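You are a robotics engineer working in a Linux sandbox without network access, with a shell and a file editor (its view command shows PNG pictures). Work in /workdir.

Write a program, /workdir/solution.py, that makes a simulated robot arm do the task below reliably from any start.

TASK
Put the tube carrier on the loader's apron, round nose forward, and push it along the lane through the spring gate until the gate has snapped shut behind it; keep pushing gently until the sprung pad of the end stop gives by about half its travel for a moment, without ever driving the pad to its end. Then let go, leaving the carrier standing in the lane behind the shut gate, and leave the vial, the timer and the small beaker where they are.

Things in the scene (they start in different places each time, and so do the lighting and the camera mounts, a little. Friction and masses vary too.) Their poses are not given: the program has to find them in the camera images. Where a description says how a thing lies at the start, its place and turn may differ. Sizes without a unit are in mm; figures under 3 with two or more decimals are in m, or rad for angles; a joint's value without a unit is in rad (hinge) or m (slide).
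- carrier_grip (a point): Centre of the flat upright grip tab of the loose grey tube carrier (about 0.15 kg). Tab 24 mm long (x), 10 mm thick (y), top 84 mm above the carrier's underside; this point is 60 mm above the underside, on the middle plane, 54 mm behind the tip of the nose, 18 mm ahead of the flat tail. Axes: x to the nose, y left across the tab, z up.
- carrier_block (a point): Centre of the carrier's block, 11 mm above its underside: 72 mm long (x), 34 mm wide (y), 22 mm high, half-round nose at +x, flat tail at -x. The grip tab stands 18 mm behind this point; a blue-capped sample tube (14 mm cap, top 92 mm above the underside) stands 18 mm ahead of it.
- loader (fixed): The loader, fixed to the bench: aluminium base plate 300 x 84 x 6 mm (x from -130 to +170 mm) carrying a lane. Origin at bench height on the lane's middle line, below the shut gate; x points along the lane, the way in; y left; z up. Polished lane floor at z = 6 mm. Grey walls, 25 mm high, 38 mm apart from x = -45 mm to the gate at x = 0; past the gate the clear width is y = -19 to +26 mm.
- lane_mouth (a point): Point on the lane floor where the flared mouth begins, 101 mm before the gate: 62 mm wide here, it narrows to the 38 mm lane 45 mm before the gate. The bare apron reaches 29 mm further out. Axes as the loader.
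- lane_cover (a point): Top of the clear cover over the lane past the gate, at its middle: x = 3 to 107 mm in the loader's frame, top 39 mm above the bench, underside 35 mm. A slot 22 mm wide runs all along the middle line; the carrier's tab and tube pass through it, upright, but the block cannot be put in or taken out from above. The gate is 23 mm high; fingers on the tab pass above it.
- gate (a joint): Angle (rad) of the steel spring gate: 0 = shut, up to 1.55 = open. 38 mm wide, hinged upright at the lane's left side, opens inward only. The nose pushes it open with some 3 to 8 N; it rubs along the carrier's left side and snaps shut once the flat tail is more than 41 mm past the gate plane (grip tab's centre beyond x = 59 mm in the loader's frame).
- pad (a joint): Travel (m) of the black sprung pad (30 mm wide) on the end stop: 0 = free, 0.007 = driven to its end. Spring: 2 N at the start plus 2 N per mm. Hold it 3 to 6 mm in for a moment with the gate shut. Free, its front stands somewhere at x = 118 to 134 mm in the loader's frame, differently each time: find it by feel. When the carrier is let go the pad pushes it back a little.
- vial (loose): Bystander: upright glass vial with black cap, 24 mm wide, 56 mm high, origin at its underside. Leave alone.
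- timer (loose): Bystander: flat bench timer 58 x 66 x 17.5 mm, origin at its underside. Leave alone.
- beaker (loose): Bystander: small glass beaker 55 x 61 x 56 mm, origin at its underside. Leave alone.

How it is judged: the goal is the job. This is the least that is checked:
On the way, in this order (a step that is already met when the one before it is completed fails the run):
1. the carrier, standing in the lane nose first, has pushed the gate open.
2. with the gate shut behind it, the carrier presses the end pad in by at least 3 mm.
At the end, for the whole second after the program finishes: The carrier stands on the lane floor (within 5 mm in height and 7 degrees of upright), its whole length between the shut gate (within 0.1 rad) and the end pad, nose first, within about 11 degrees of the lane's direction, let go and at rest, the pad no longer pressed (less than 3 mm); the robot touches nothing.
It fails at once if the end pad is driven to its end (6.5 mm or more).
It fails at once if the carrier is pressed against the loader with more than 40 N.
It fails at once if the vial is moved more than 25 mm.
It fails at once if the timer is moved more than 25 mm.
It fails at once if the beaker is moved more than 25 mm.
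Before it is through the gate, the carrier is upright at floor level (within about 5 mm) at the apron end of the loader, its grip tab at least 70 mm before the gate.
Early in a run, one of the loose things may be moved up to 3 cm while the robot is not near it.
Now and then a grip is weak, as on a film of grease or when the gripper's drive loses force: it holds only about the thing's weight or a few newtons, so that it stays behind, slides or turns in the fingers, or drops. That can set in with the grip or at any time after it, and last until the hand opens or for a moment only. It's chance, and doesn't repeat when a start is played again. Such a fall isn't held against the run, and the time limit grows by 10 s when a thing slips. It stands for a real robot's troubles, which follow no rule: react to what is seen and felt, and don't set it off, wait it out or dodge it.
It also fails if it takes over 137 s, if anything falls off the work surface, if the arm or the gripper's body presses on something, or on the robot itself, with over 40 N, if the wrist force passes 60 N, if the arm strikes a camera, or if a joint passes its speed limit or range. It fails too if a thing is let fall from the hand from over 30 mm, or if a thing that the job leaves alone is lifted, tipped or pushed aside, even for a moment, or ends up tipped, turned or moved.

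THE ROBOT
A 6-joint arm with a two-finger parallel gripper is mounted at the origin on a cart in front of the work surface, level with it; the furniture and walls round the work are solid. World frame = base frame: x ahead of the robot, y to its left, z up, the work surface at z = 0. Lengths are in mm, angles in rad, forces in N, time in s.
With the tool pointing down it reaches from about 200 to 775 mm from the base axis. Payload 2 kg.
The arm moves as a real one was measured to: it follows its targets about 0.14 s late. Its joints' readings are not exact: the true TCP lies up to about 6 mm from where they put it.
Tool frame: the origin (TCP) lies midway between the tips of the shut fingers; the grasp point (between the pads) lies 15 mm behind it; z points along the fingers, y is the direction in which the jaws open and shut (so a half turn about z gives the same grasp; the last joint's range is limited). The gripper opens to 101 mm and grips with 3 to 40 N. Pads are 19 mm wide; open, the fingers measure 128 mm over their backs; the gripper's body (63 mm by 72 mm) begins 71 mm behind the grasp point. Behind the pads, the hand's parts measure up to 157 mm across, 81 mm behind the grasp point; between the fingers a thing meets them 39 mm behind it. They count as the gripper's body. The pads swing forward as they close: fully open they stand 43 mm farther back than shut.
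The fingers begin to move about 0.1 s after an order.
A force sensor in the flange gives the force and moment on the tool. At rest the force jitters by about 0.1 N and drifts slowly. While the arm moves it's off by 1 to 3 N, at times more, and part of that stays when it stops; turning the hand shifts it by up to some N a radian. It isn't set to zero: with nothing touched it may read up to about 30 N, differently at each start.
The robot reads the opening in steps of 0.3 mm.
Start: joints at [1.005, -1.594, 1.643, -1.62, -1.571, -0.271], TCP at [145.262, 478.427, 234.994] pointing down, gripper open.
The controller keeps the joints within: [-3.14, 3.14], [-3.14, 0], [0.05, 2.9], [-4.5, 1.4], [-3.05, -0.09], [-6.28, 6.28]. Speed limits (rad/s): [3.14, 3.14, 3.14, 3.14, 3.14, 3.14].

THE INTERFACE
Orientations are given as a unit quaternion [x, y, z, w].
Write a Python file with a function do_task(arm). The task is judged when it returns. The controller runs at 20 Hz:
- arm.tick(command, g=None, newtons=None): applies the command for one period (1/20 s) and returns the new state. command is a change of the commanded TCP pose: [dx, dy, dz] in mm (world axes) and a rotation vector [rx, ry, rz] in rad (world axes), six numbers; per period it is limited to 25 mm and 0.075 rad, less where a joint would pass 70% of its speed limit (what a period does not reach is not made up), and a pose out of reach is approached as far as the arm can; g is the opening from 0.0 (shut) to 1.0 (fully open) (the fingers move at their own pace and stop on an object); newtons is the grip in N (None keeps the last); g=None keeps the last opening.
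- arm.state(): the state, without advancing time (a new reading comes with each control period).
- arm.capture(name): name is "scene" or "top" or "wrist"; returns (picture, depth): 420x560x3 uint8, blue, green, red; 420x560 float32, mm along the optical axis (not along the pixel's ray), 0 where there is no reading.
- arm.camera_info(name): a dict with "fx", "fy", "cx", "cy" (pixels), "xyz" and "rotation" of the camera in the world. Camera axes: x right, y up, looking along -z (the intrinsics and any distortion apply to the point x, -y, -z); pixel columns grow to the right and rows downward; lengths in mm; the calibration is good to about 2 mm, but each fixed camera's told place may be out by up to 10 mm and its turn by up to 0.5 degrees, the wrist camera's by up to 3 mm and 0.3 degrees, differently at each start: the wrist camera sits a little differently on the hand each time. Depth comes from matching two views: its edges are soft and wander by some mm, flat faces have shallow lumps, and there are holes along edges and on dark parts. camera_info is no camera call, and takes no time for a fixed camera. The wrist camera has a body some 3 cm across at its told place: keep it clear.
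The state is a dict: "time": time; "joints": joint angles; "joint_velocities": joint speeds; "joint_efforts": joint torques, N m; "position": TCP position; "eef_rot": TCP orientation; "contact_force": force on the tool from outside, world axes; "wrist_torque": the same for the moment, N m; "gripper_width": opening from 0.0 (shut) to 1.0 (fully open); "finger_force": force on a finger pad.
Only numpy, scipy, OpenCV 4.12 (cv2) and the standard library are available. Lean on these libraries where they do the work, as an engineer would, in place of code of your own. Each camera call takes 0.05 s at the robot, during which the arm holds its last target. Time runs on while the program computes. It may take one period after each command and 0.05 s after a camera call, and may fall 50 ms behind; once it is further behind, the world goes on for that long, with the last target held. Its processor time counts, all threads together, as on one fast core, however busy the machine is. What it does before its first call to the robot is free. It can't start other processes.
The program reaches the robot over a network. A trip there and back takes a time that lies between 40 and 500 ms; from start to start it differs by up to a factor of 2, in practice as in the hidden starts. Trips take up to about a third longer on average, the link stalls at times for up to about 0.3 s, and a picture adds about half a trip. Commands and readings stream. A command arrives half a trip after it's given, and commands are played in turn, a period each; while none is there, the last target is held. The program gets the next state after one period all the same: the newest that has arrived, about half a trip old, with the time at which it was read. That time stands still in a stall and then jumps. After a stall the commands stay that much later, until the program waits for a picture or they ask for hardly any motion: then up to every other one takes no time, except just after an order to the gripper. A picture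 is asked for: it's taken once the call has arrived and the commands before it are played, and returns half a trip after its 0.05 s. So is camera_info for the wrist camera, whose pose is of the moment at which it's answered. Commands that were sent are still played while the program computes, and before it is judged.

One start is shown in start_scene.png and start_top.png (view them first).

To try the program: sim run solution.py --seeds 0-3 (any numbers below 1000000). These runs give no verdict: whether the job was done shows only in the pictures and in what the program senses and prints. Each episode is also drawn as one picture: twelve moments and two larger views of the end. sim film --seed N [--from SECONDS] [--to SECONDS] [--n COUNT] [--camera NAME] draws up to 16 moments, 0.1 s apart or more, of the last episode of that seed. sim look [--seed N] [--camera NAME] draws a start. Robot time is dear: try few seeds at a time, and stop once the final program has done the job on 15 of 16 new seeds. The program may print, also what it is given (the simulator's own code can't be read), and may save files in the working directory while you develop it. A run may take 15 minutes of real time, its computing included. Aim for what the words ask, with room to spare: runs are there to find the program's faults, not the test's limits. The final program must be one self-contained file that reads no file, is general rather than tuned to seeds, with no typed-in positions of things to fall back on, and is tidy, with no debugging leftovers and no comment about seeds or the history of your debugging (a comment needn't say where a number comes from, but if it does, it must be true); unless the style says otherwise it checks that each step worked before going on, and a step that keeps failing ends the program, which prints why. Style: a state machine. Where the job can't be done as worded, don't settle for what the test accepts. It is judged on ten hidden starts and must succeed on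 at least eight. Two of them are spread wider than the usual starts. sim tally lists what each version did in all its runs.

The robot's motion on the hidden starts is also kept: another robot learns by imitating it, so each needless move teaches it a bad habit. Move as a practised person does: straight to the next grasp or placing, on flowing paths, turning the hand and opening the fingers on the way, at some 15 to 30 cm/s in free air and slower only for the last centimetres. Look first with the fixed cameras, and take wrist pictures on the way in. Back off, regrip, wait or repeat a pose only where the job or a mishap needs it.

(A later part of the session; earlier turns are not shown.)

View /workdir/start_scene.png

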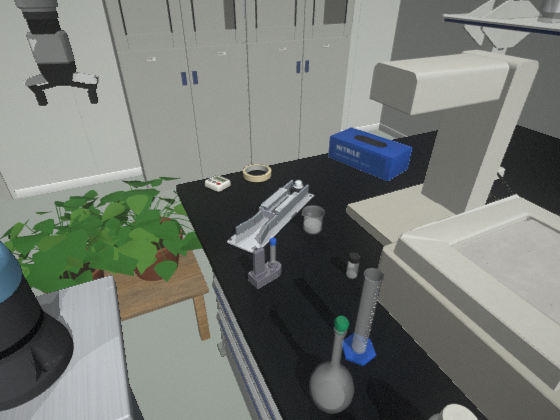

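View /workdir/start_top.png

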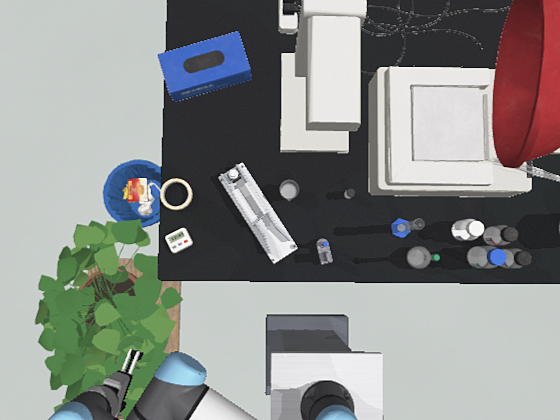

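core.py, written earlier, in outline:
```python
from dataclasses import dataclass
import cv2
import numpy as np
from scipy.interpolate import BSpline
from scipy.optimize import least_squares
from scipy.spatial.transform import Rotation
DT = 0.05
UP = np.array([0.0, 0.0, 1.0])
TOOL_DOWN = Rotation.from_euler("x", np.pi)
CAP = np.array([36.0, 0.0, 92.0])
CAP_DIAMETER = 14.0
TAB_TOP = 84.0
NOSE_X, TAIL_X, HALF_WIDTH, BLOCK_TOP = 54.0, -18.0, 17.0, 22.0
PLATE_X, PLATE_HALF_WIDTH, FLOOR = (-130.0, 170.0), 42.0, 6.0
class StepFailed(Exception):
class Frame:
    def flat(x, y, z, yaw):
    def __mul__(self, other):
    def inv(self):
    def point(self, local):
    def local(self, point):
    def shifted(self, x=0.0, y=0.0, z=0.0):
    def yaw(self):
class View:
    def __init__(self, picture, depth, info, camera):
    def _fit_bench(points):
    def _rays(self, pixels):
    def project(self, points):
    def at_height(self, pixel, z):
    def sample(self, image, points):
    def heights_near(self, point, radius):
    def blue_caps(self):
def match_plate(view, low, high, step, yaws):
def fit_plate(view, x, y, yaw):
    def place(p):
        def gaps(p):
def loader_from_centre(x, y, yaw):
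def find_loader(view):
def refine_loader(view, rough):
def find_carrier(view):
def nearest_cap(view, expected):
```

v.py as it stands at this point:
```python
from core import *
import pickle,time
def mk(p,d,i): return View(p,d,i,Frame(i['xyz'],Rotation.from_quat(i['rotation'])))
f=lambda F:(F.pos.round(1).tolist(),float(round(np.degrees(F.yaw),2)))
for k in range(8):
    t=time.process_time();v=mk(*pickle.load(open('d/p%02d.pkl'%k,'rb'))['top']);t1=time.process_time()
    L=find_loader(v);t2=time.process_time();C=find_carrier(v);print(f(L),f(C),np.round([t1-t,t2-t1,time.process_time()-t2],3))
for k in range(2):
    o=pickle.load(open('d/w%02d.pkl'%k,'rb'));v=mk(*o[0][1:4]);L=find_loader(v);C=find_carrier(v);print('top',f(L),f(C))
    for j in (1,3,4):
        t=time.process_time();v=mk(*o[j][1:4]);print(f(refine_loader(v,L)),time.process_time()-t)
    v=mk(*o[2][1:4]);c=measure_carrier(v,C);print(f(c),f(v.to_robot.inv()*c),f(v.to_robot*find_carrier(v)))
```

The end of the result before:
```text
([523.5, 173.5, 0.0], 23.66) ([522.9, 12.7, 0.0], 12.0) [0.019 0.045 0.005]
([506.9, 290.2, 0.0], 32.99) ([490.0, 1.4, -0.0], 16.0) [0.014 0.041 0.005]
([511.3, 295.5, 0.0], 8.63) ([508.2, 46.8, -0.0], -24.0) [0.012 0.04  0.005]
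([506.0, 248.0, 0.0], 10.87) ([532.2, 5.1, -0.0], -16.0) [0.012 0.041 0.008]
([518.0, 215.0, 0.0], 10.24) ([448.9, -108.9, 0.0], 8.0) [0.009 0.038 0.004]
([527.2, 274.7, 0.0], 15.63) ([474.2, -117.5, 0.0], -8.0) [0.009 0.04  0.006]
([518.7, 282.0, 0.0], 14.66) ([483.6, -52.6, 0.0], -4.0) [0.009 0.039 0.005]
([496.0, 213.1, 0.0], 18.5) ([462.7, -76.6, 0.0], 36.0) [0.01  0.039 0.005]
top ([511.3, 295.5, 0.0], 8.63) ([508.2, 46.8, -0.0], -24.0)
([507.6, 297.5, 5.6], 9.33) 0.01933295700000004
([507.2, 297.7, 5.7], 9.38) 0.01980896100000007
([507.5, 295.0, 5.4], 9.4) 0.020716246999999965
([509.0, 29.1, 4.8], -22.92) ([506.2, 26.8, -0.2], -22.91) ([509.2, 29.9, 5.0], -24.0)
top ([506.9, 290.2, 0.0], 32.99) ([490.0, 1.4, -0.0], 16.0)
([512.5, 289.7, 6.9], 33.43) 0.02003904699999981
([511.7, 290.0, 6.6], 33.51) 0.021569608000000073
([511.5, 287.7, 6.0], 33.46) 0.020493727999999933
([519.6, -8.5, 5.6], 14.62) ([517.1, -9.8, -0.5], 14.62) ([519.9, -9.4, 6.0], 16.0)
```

```bash
cd /workdir; cat > rec.py <<'E'

# ---- development recorder
import pickle as _pk
class _Rec:
    def __init__(s,a): s.a=a; s.ticks=[]; s.pics=[]; s.info={}; s.cmd=np.array(a.state()['position'],float); s.tag=''
    def state(s): return s.a.state()
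    def tick(s,c,g=None,newtons=None):
        r=s.a.tick(c,g,newtons); s.cmd=s.cmd+np.asarray(c[:3]); s.ticks.append(dict(r,cmd=s.cmd,g=g,tag=s.tag)); return r
    def camera_info(s,n): s.info[n]=s.a.camera_info(n); return s.info[n]
    def capture(s,n):
        p,d=s.a.capture(n); s.pics.append((n,p,d,s.a.state(),len(s.ticks))); return p,d
_do=do_task
def do_task(arm):
    r=_Rec(arm); s0=arm.state()
    try: _do(r)
    finally:
        name='d/r_%d.pkl'%abs(r.info['top']['xyz'][0]*1000)
        print('log',name)
        _pk.dump(dict(ticks=r.ticks,pics=r.pics,info=r.info,s0=s0),open(name,'wb'))
E
cat > exp.py <<'E'
def tcp(s): return Frame(np.array(s['position']),Rotation.from_quat(s['eef_rot'])*TOOL_DOWN)
def do_task(arm):
    s=arm.state(); cur=[tcp(s)]
    def step(F,g=None,n=None):
        r=arm.tick(np.r_[F.pos-cur[0].pos,(F.rot*cur[0].rot.inv()).as_rotvec()],g,n);cur[0]=F;return r
    def hold(k,g=None,n=None):
        for _ in range(k): r=step(cur[0],g,n)
        return r
    def move(goal,via=(),speed=280,g=None,guard=None):
        a=cur[0];P=np.array([a.pos,*via,goal.pos]);k=min(2,len(P)-1)
        c=BSpline(np.r_[[0]*k,np.linspace(0,1,len(P)-k+1),[1]*k],P,k)(np.linspace(0,1,100))
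        L=np.r_[0,np.cumsum(np.linalg.norm(np.diff(c,axis=0),axis=1))];rv=(goal.rot*a.rot.inv()).as_rotvec()
        w=np.convolve(np.ones(int(L[-1]/speed/DT)+1),np.hanning(11)[1:-1]);w=np.cumsum(w)/w.sum()
        for u in w:
            r=step(Frame(np.array([np.interp(u*L[-1],L,c[:,j]) for j in range(3)]),Rotation.from_rotvec(u*rv)*a.rot),g)
            if guard is not None and np.linalg.norm(r['contact_force']-guard)>22: raise StepFailed('force')
    i=arm.camera_info('wrist');mount=tcp(s).inv()*Frame(i['xyz'],Rotation.from_quat(i['rotation']))
    i=arm.camera_info('top');v=View(*arm.capture('top'),i,Frame(i['xyz'],Rotation.from_quat(i['rotation'])))
    L0=find_loader(v);C=find_carrier(v);wi=arm.info['wrist']
    def look():
        hold(3);p,d=arm.capture('wrist');return View(p,d,wi,tcp(arm.state())*mount)
    f=lambda F:(F.pos.round(1).tolist(),float(round(np.degrees(F.yaw),2)))
    arm.tag='look';move(C.shifted(-10,0,135),g=.32)
    C=measure_carrier(look(),C);print(f(L0),f(C))
    arm.tag='down';move(C.shifted(z=45),[C.point([0,0,105])],150)
    arm.tag='close';hold(24,0,40)
    def cap():
        v=look();return v,cur[0].local(v.to_robot.point(nearest_cap(v,cur[0].point(CAP-[0,0,45]))))
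    print('cap',cap()[1])
    arm.tag='carry';H=L0.shifted(-110,0,45+50)
    move(H,[cur[0].point([0,0,50])],200)
    v,c=cap();L=refine_loader(v,L0);print('cap',c,f(L))
    arm.tag='place';y=-c[1]
    move(L.shifted(-110,y,45+6+2),speed=100);z=hold(12)['contact_force']
    arm.tag='touch'
    for dz in np.arange(1.5,-2.1,-.5):
        step(L.shifted(-110,y,51+dz));r=hold(12)
        if r['contact_force'][2]-z[2]>5:break
    dz+=.5;print('dz',dz)
    D=Frame(L.point([-110,y,51+dz]),L.rot);D=Frame(D.pos,Rotation.from_euler('z',L0.yaw-L.yaw)*L.rot)
    G=lambda x:Frame(D.point([x+110,0,0]),L.rot)
    arm.tag='push';move(G(61),speed=50,guard=z)
    arm.tag='pic';v,c=cap();L2=refine_loader(v,L);print('cap',c,f(L2),L2.local(cur[0].point(c)));z=hold(3)['contact_force']
    arm.tag='press'
    for x in np.arange(61,90,.15):
        r=step(G(x))
        if L.rot.inv().apply(r['contact_force']-z)[0]<-7.5:break
    hold(10);v,c=cap();print('cap',c,refine_loader(v,L).local(cur[0].point(c)))
    arm.tag='back';move(G(x-5),speed=10);arm.tag='open';hold(16,.3)
    move(cur[0].shifted(z=70),speed=150);look()
E
cat core.py exp.py rec.py > dev.py; sim run dev.py --seeds 0-1
```

```text
seed 0: ran (33.71 s, 0.09 s of it while the program computed)
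  peaks (forces smoothed over 0.04 s; joint_speed as a share of its limit): {'wrist_N': 15.57, 'joint_speed': 0.21}
  printed:
    ([511.9, 296.0, 0.0], 8.64) ([507.2, 45.2, 4.8], -22.25)
    cap [36.36034326  0.42314073 46.90268957]
    cap [36.21677753  0.28511154 46.6702833 ] ([507.0, 298.3, 5.7], 9.46)
    dz 0.0
    cap [36.08914381  0.2717116  46.43446262] ([507.3, 295.1, 5.4], 9.4) [97.24903516  0.86705184 97.72320522]
    cap [35.51209203  0.43943303 46.52650756] [119.71007193   1.01276109  97.83123897]
    log d/r_430725.pkl
seed 1: ran (30.31 s, 0.09 s of it while the program computed)
  peaks (forces smoothed over 0.04 s; joint_speed as a share of its limit): {'wrist_N': 14.66, 'joint_speed': 0.23}
  printed:
    ([506.9, 291.3, 0.0], 32.99) ([519.8, -9.5, 5.4], 13.99)
    cap [36.74851709  2.59276187 46.47620983]
    cap [36.46653984  2.76619965 45.91545245] ([511.7, 290.2, 6.6], 33.41)
    dz 0.0
    cap [36.27030516  2.76591797 45.86617161] ([512.0, 287.1, 6.1], 33.68) [98.81866451  1.09538529 97.391698  ]
    cap [35.77640153  2.79077236 45.89834781] [111.77499657   1.10275338  97.43071874]
    log d/r_425554.pkl
seed 0 drawn, picture: /workdir/pics/film_14_0.png
seed 1 drawn, picture: /workdir/pics/film_14_1.png
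2 run
```

```bash
cd /workdir; cat > plot.py <<'E'
import sys,pickle,numpy as np,cv2
from scipy.spatial.transform import Rotation as R
def panel(t,ys,lab,W=1700,H=200,rng=None,marks=()):
    im=np.full((H,W,3),255,np.uint8);ys=np.array(ys);lo,hi=rng or (ys.min()-1e-3,ys.max()+1e-3)
    X=lambda a:40+(a-t.min())/(np.ptp(t))*(W-50);Y=lambda a:H-12-(a-lo)/(hi-lo)*(H-24)
    st=[s for s in(.01,.02,.05,.1,.2,.5,1,2,5,10,20,50,100,200) if (hi-lo)/s<9][0]
    for g in np.arange(np.ceil(lo/st)*st,hi,st):
        cv2.line(im,(40,int(Y(g))),(W,int(Y(g))),(225,)*3);cv2.putText(im,'%.3g'%round(g,4),(0,int(Y(g))+4),0,.4,(0,0,0))
    for g in np.arange(np.ceil(t.min()),t.max(),1):
        cv2.line(im,(int(X(g)),0),(int(X(g)),H),(235,)*3);cv2.putText(im,'%d'%g,(int(X(g)),H-2),0,.35,(0,0,0))
    for a,n in marks: cv2.line(im,(int(X(a)),0),(int(X(a)),H),(150,)*3);cv2.putText(im,n,(int(X(a))+2,24),0,.4,(90,0,90))
    for y,c in zip(ys,[(0,0,255),(0,160,0),(255,0,0)]): cv2.polylines(im,[np.c_[X(t),Y(y)].astype(np.int32)],False,c,1,cv2.LINE_AA)
    cv2.putText(im,lab,(45,11),0,.45,(0,0,0));return im
def plot(fn):
    T=pickle.load(open(fn,'rb'))['ticks'];g=lambda k:np.array([a[k] for a in T]);t=g('time')
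    Rt=R.from_quat(g('eef_rot'))*R.from_euler('x',np.pi);F=g('contact_force');M=g('wrist_torque')
    marks=[(t[k],T[k]['tag']) for k in range(len(T)) if k==0 or T[k]['tag']!=T[k-1]['tag']]
    k0=np.argmax(g('gripper_width')<.2)-1
    P=g('position');V=np.linalg.norm(np.diff(g('cmd'),axis=0,prepend=g('cmd')[:1]),axis=1)*20
    return np.vstack([panel(t,Rt.inv().apply(F-F[k0]).T,fn+' F',H=330,marks=marks),panel(t,Rt.inv().apply(M-M[k0]).T,'M'),
      panel(t,Rt.inv().apply(g('cmd')-P).T,'cmd-pos',rng=(-2,2),H=130),panel(t,[g('gripper_width')*101,g('finger_force'),V/10],'w, ff, v cm/s',rng=(0,45),H=150)])
if __name__=='__main__': cv2.imwrite('d/o.png',np.vstack([plot(f) for f in sys.argv[1:]]))
E
python3 plot.py d/r_430725.pkl d/r_425554.pkl
python3 - <<'E'
import pickle,cv2,numpy as np
cv2.imwrite('d/o0.png',np.vstack([np.hstack([p[1][:,130:450] for p in pickle.load(open(f,'rb'))['pics'][1:]]) for f in ('d/r_430725.pkl','d/r_425554.pkl')]))
E
```

View /workdir/d/o.png

View /workdir/d/o0.png

View /workdir/pics/film_14_0.png

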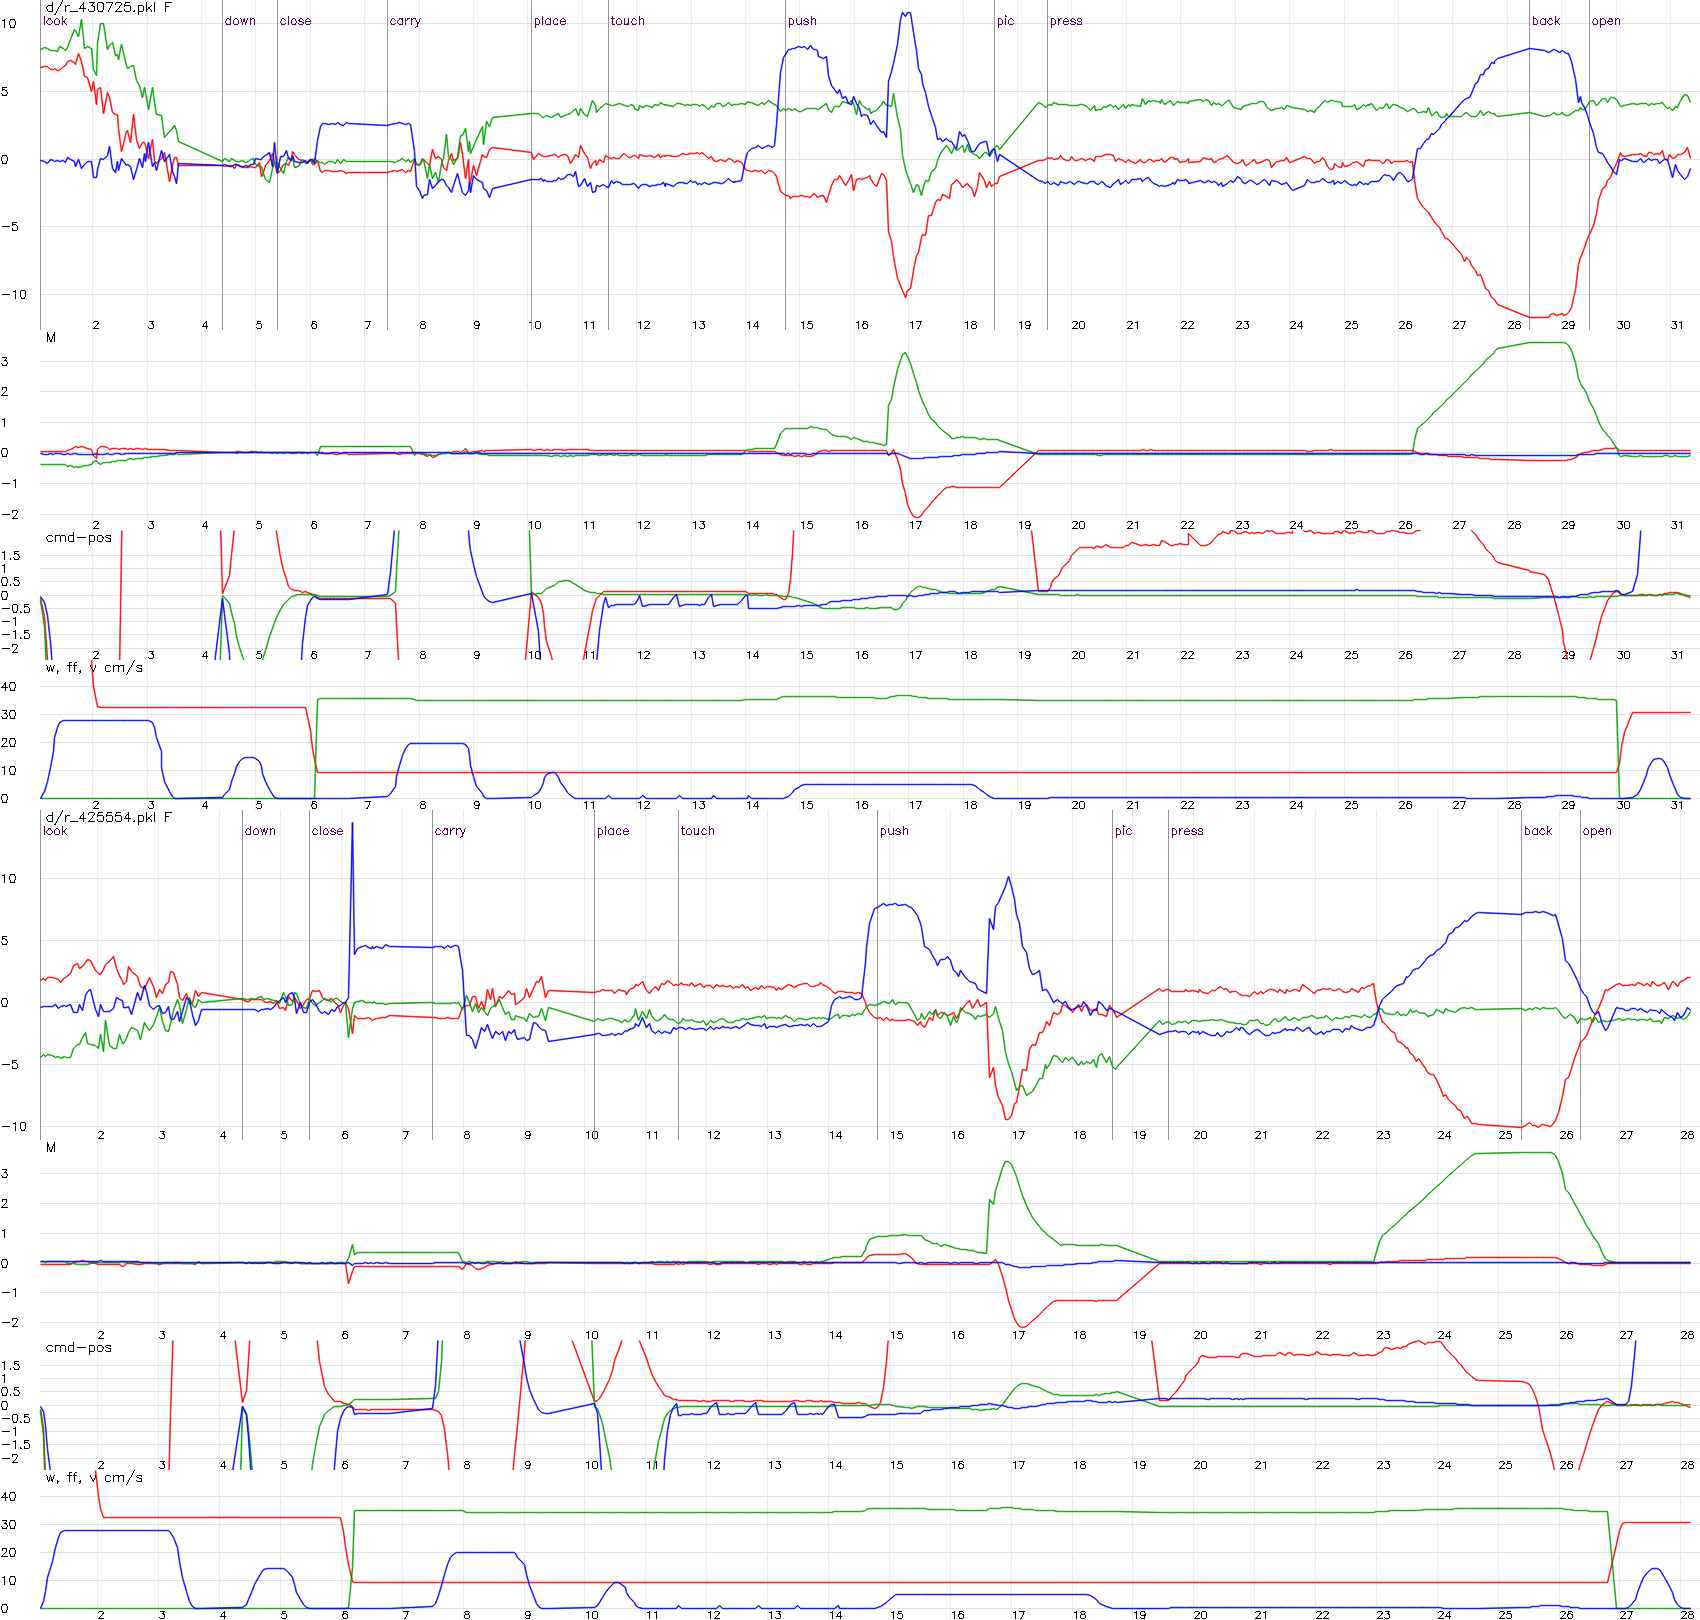

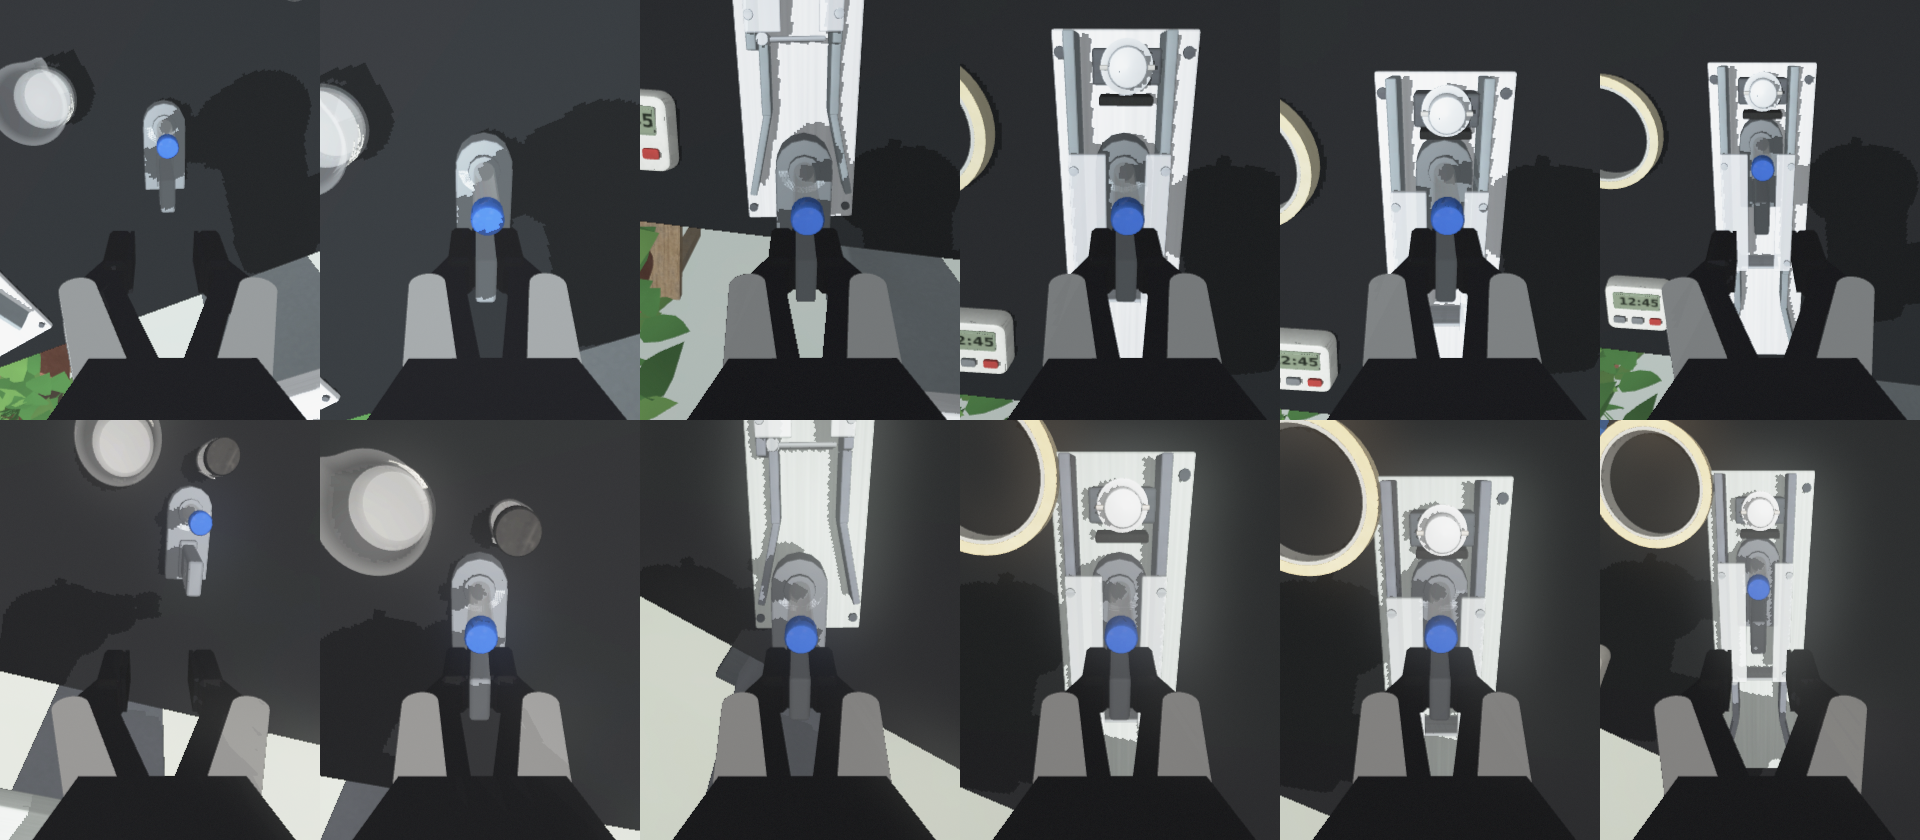

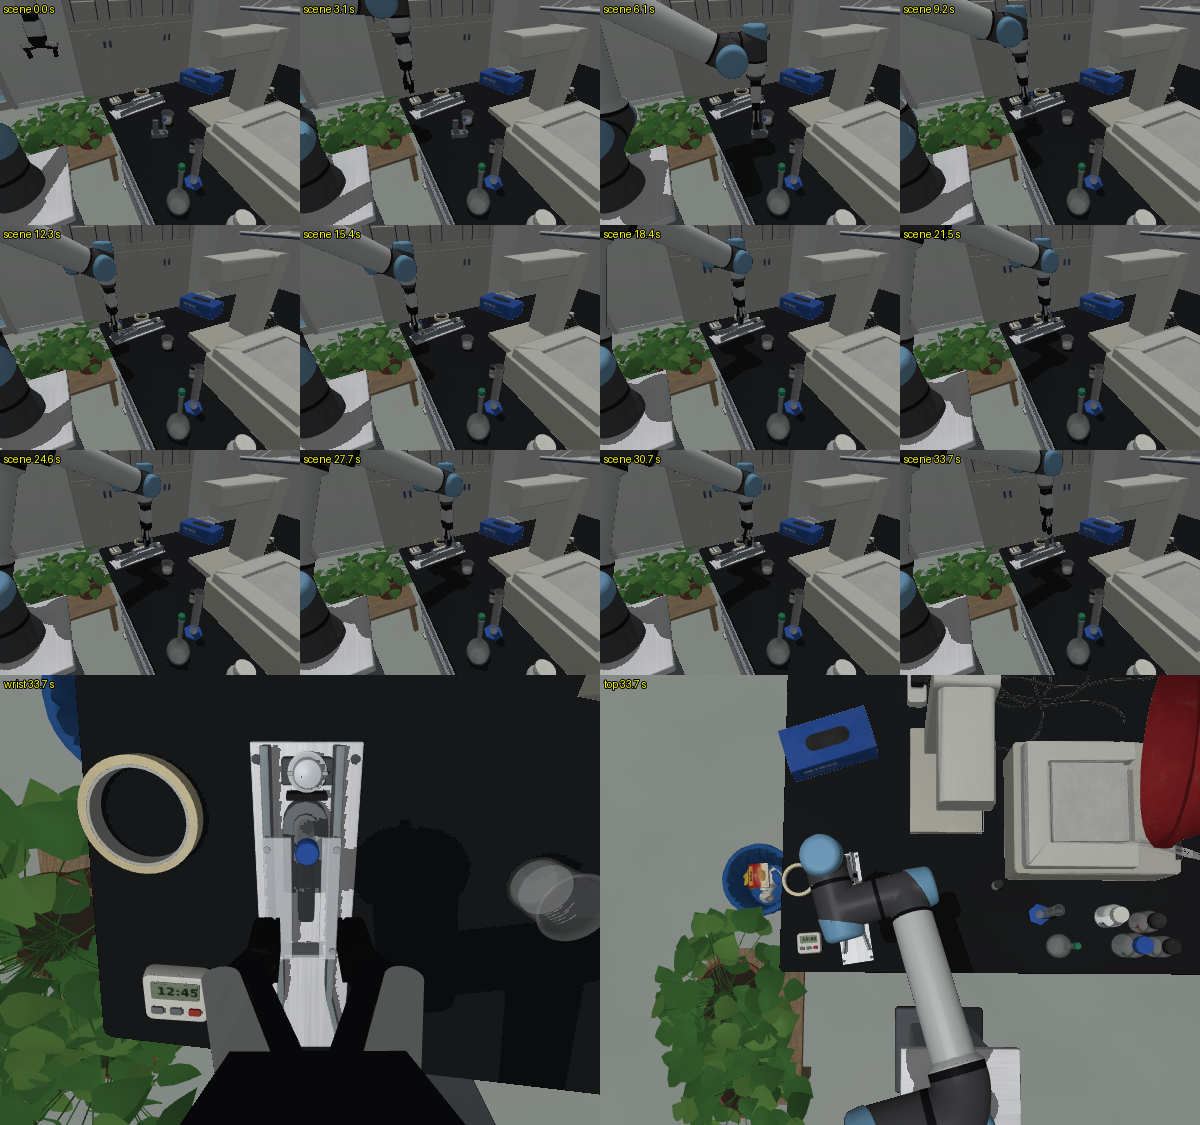

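```bash
cd /workdir; cat > v.py <<'E'
from core import *
import pickle,sys
def tcp(s): return Frame(np.array(s['position']),Rotation.from_quat(s['eef_rot'])*TOOL_DOWN)
rows=[]
for fn in sys.argv[1:]:
    D=pickle.load(open(fn,'rb'));i=D['info']['wrist'];mount=tcp(D['s0']).inv()*Frame(i['xyz'],Rotation.from_quat(i['rotation']))
    it=D['info']['top'];L=find_loader(View(*D['pics'][0][1:3],it,Frame(it['xyz'],Rotation.from_quat(it['rotation']))))
    r=[]
    for j in (4,5,6):
        n,p,d,s,_=D['pics'][j];v=View(p,d,i,tcp(s)*mount);L=refine_loader(v,L);l=v.to_robot.inv()*L
        Q=l.local(v.points)
        if j==4:
            m=(v.value<70)&(abs(Q[...,1])<12)&(Q[...,0]>115)&(Q[...,0]<142)&v.valid;print('padz',np.percentile(Q[m][:,2],[50,90]))
            LL=L
        xs=np.arange(110,150,.1);X,Y=np.meshgrid(xs,[-13.5,-13,13,13.5]);pr=v.sample(v.value,l.point(np.dstack([X,Y,X*0+24])))
        pr=pr.mean(0);print(j,'padfront',xs[np.argmax(pr<pr.min()+25)],'cap',l.local(nearest_cap(v,l.point([100,0,98]))).round(2),'tcp',LL.local(s['position']).round(2))
        X,Y=np.meshgrid(np.arange(-20,175,.33),np.arange(45,-45,-.33));r.append(cv2.remap(p,v.project(l.point(np.dstack([X,Y,X*0+24]))).astype(np.float32),None,1))
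    rows.append(np.hstack(r))
    T=[t for t in D['ticks'] if t['tag'] in('press','back')];F0=np.mean([t['contact_force'] for t in T[10:20]],0);M0=np.mean([t['wrist_torque'] for t in T[10:20]],0)
    for t in T[::2]:
        F=LL.rot.inv().apply(t['contact_force']-F0);M=LL.rot.inv().apply(t['wrist_torque']-M0)
        if abs(M[1])>.05: print(round(t['time'],2),LL.local(t['cmd'])[0].round(2),LL.local(t['position']).round(2),F.round(2),M.round(3))
cv2.imwrite('d/o.png',np.vstack(rows))
E
python3 v.py d/r_430725.pkl d/r_425554.pkl
```

View /workdir/d/o.png

```text
padz [26.23538313 27.46783536]
4 padfront 131.69999999999877 cap [97.25  0.87 97.72] tcp [61.03  0.54 51.12]
5 padfront 134.99999999999858 cap [119.71   1.01  97.83] tcp [83.18  0.36 51.35]
6 padfront 131.89999999999876 cap [114.29   0.89  97.89] tcp [ 79.11   0.32 121.29]
26.36 81.56 [79.12  0.32 51.15] [-2.9  -0.39  2.54] [-0.078  0.852 -0.012]
26.46 81.86 [79.35  0.32 51.18] [-3.53 -0.37  2.95] [-0.102  1.027 -0.02 ]
26.56 82.16 [79.61  0.33 51.19] [-3.92 -0.07  3.23] [-0.115  1.19  -0.02 ]
26.65 82.46 [79.86  0.33 51.2 ] [-4.54 -0.53  3.62] [-0.13   1.366 -0.018]
26.75 82.76 [80.11  0.34 51.21] [-5.03 -0.71  4.02] [-0.15   1.545 -0.028]
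26.86 83.06 [80.39  0.33 51.23] [-5.84 -0.71  4.63] [-0.163  1.733 -0.025]
26.92 83.36 [80.54  0.33 51.23] [-5.96 -0.71  4.81] [-0.185  1.843 -0.033]
26.92 83.66 [80.54  0.33 51.23] [-5.96 -0.71  4.81] [-0.185  1.843 -0.033]
27.16 83.96 [81.17  0.34 51.26] [-7.04 -0.72  5.96] [-0.21   2.26  -0.045]
27.26 84.11 [81.44  0.34 51.28] [-7.29 -0.41  6.28] [-0.216  2.435 -0.053]
27.35 84.11 [81.68  0.34 51.29] [-7.85 -0.7   6.64] [-0.24   2.603 -0.043]
27.46 84.11 [81.95  0.34 51.3 ] [-8.58 -0.64  7.47] [-0.248  2.792 -0.049]
27.56 84.11 [82.22  0.35 51.31] [-9.11 -0.67  8.01] [-0.262  2.977 -0.054]
27.66 84.11 [82.47  0.35 51.32] [-9.68 -0.39  8.51] [-0.271  3.158 -0.06 ]
27.76 84.11 [82.74  0.36 51.34] [-10.39  -0.51   8.86] [-0.295  3.342 -0.064]
27.82 84.11 [82.88  0.36 51.33] [-10.72  -0.73   9.23] [-0.311  3.453 -0.066]
28.42 84.07 [83.18  0.36 51.35] [-11.71  -0.44   9.98] [-0.326  3.672 -0.068]
28.75 83.78 [83.18  0.36 51.36] [-11.68  -0.67   9.64] [-0.33   3.674 -0.067]
28.86 83.16 [83.19  0.36 51.36] [-11.38  -0.46   9.88] [-0.327  3.663 -0.067]
28.96 82.3 [83.19  0.36 51.37] [-11.47  -0.6    9.67] [-0.331  3.672 -0.06 ]
29.04 81.39 [83.19  0.36 51.36] [-11.52  -0.58   9.74] [-0.327  3.665 -0.067]
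29.13 80.49 [83.17  0.35 51.36] [-11.33  -0.67   9.61] [-0.312  3.562 -0.06 ]
29.25 79.72 [83.08  0.37 51.34] [-9.64 -0.29  7.68] [-0.235  2.997 -0.048]
29.35 79.26 [82.79  0.4  51.27] [-7.22 -0.03  6.41] [-0.107  2.309 -0.032]
29.42 79.12 [82.4   0.4  51.25] [-6.5  -0.18  5.58] [-0.074  2.116 -0.024]
Traceback (most recent call last):
  File "/workdir/v.py", line 13, in <module>
    m=(v.value<70)&(abs(Q[...,1])<12)&(Q[...,0]>115)&(Q[...,0]<142)&v.valid;print('padz',np.percentile(Q[m][:,2],[50,90]))
                                                                                         ~~~~~~~~~~~~~^^^^^^^^^^^^^^^^^^^
IndexError: index -1 is out of bounds for axis 0 with size 0
```

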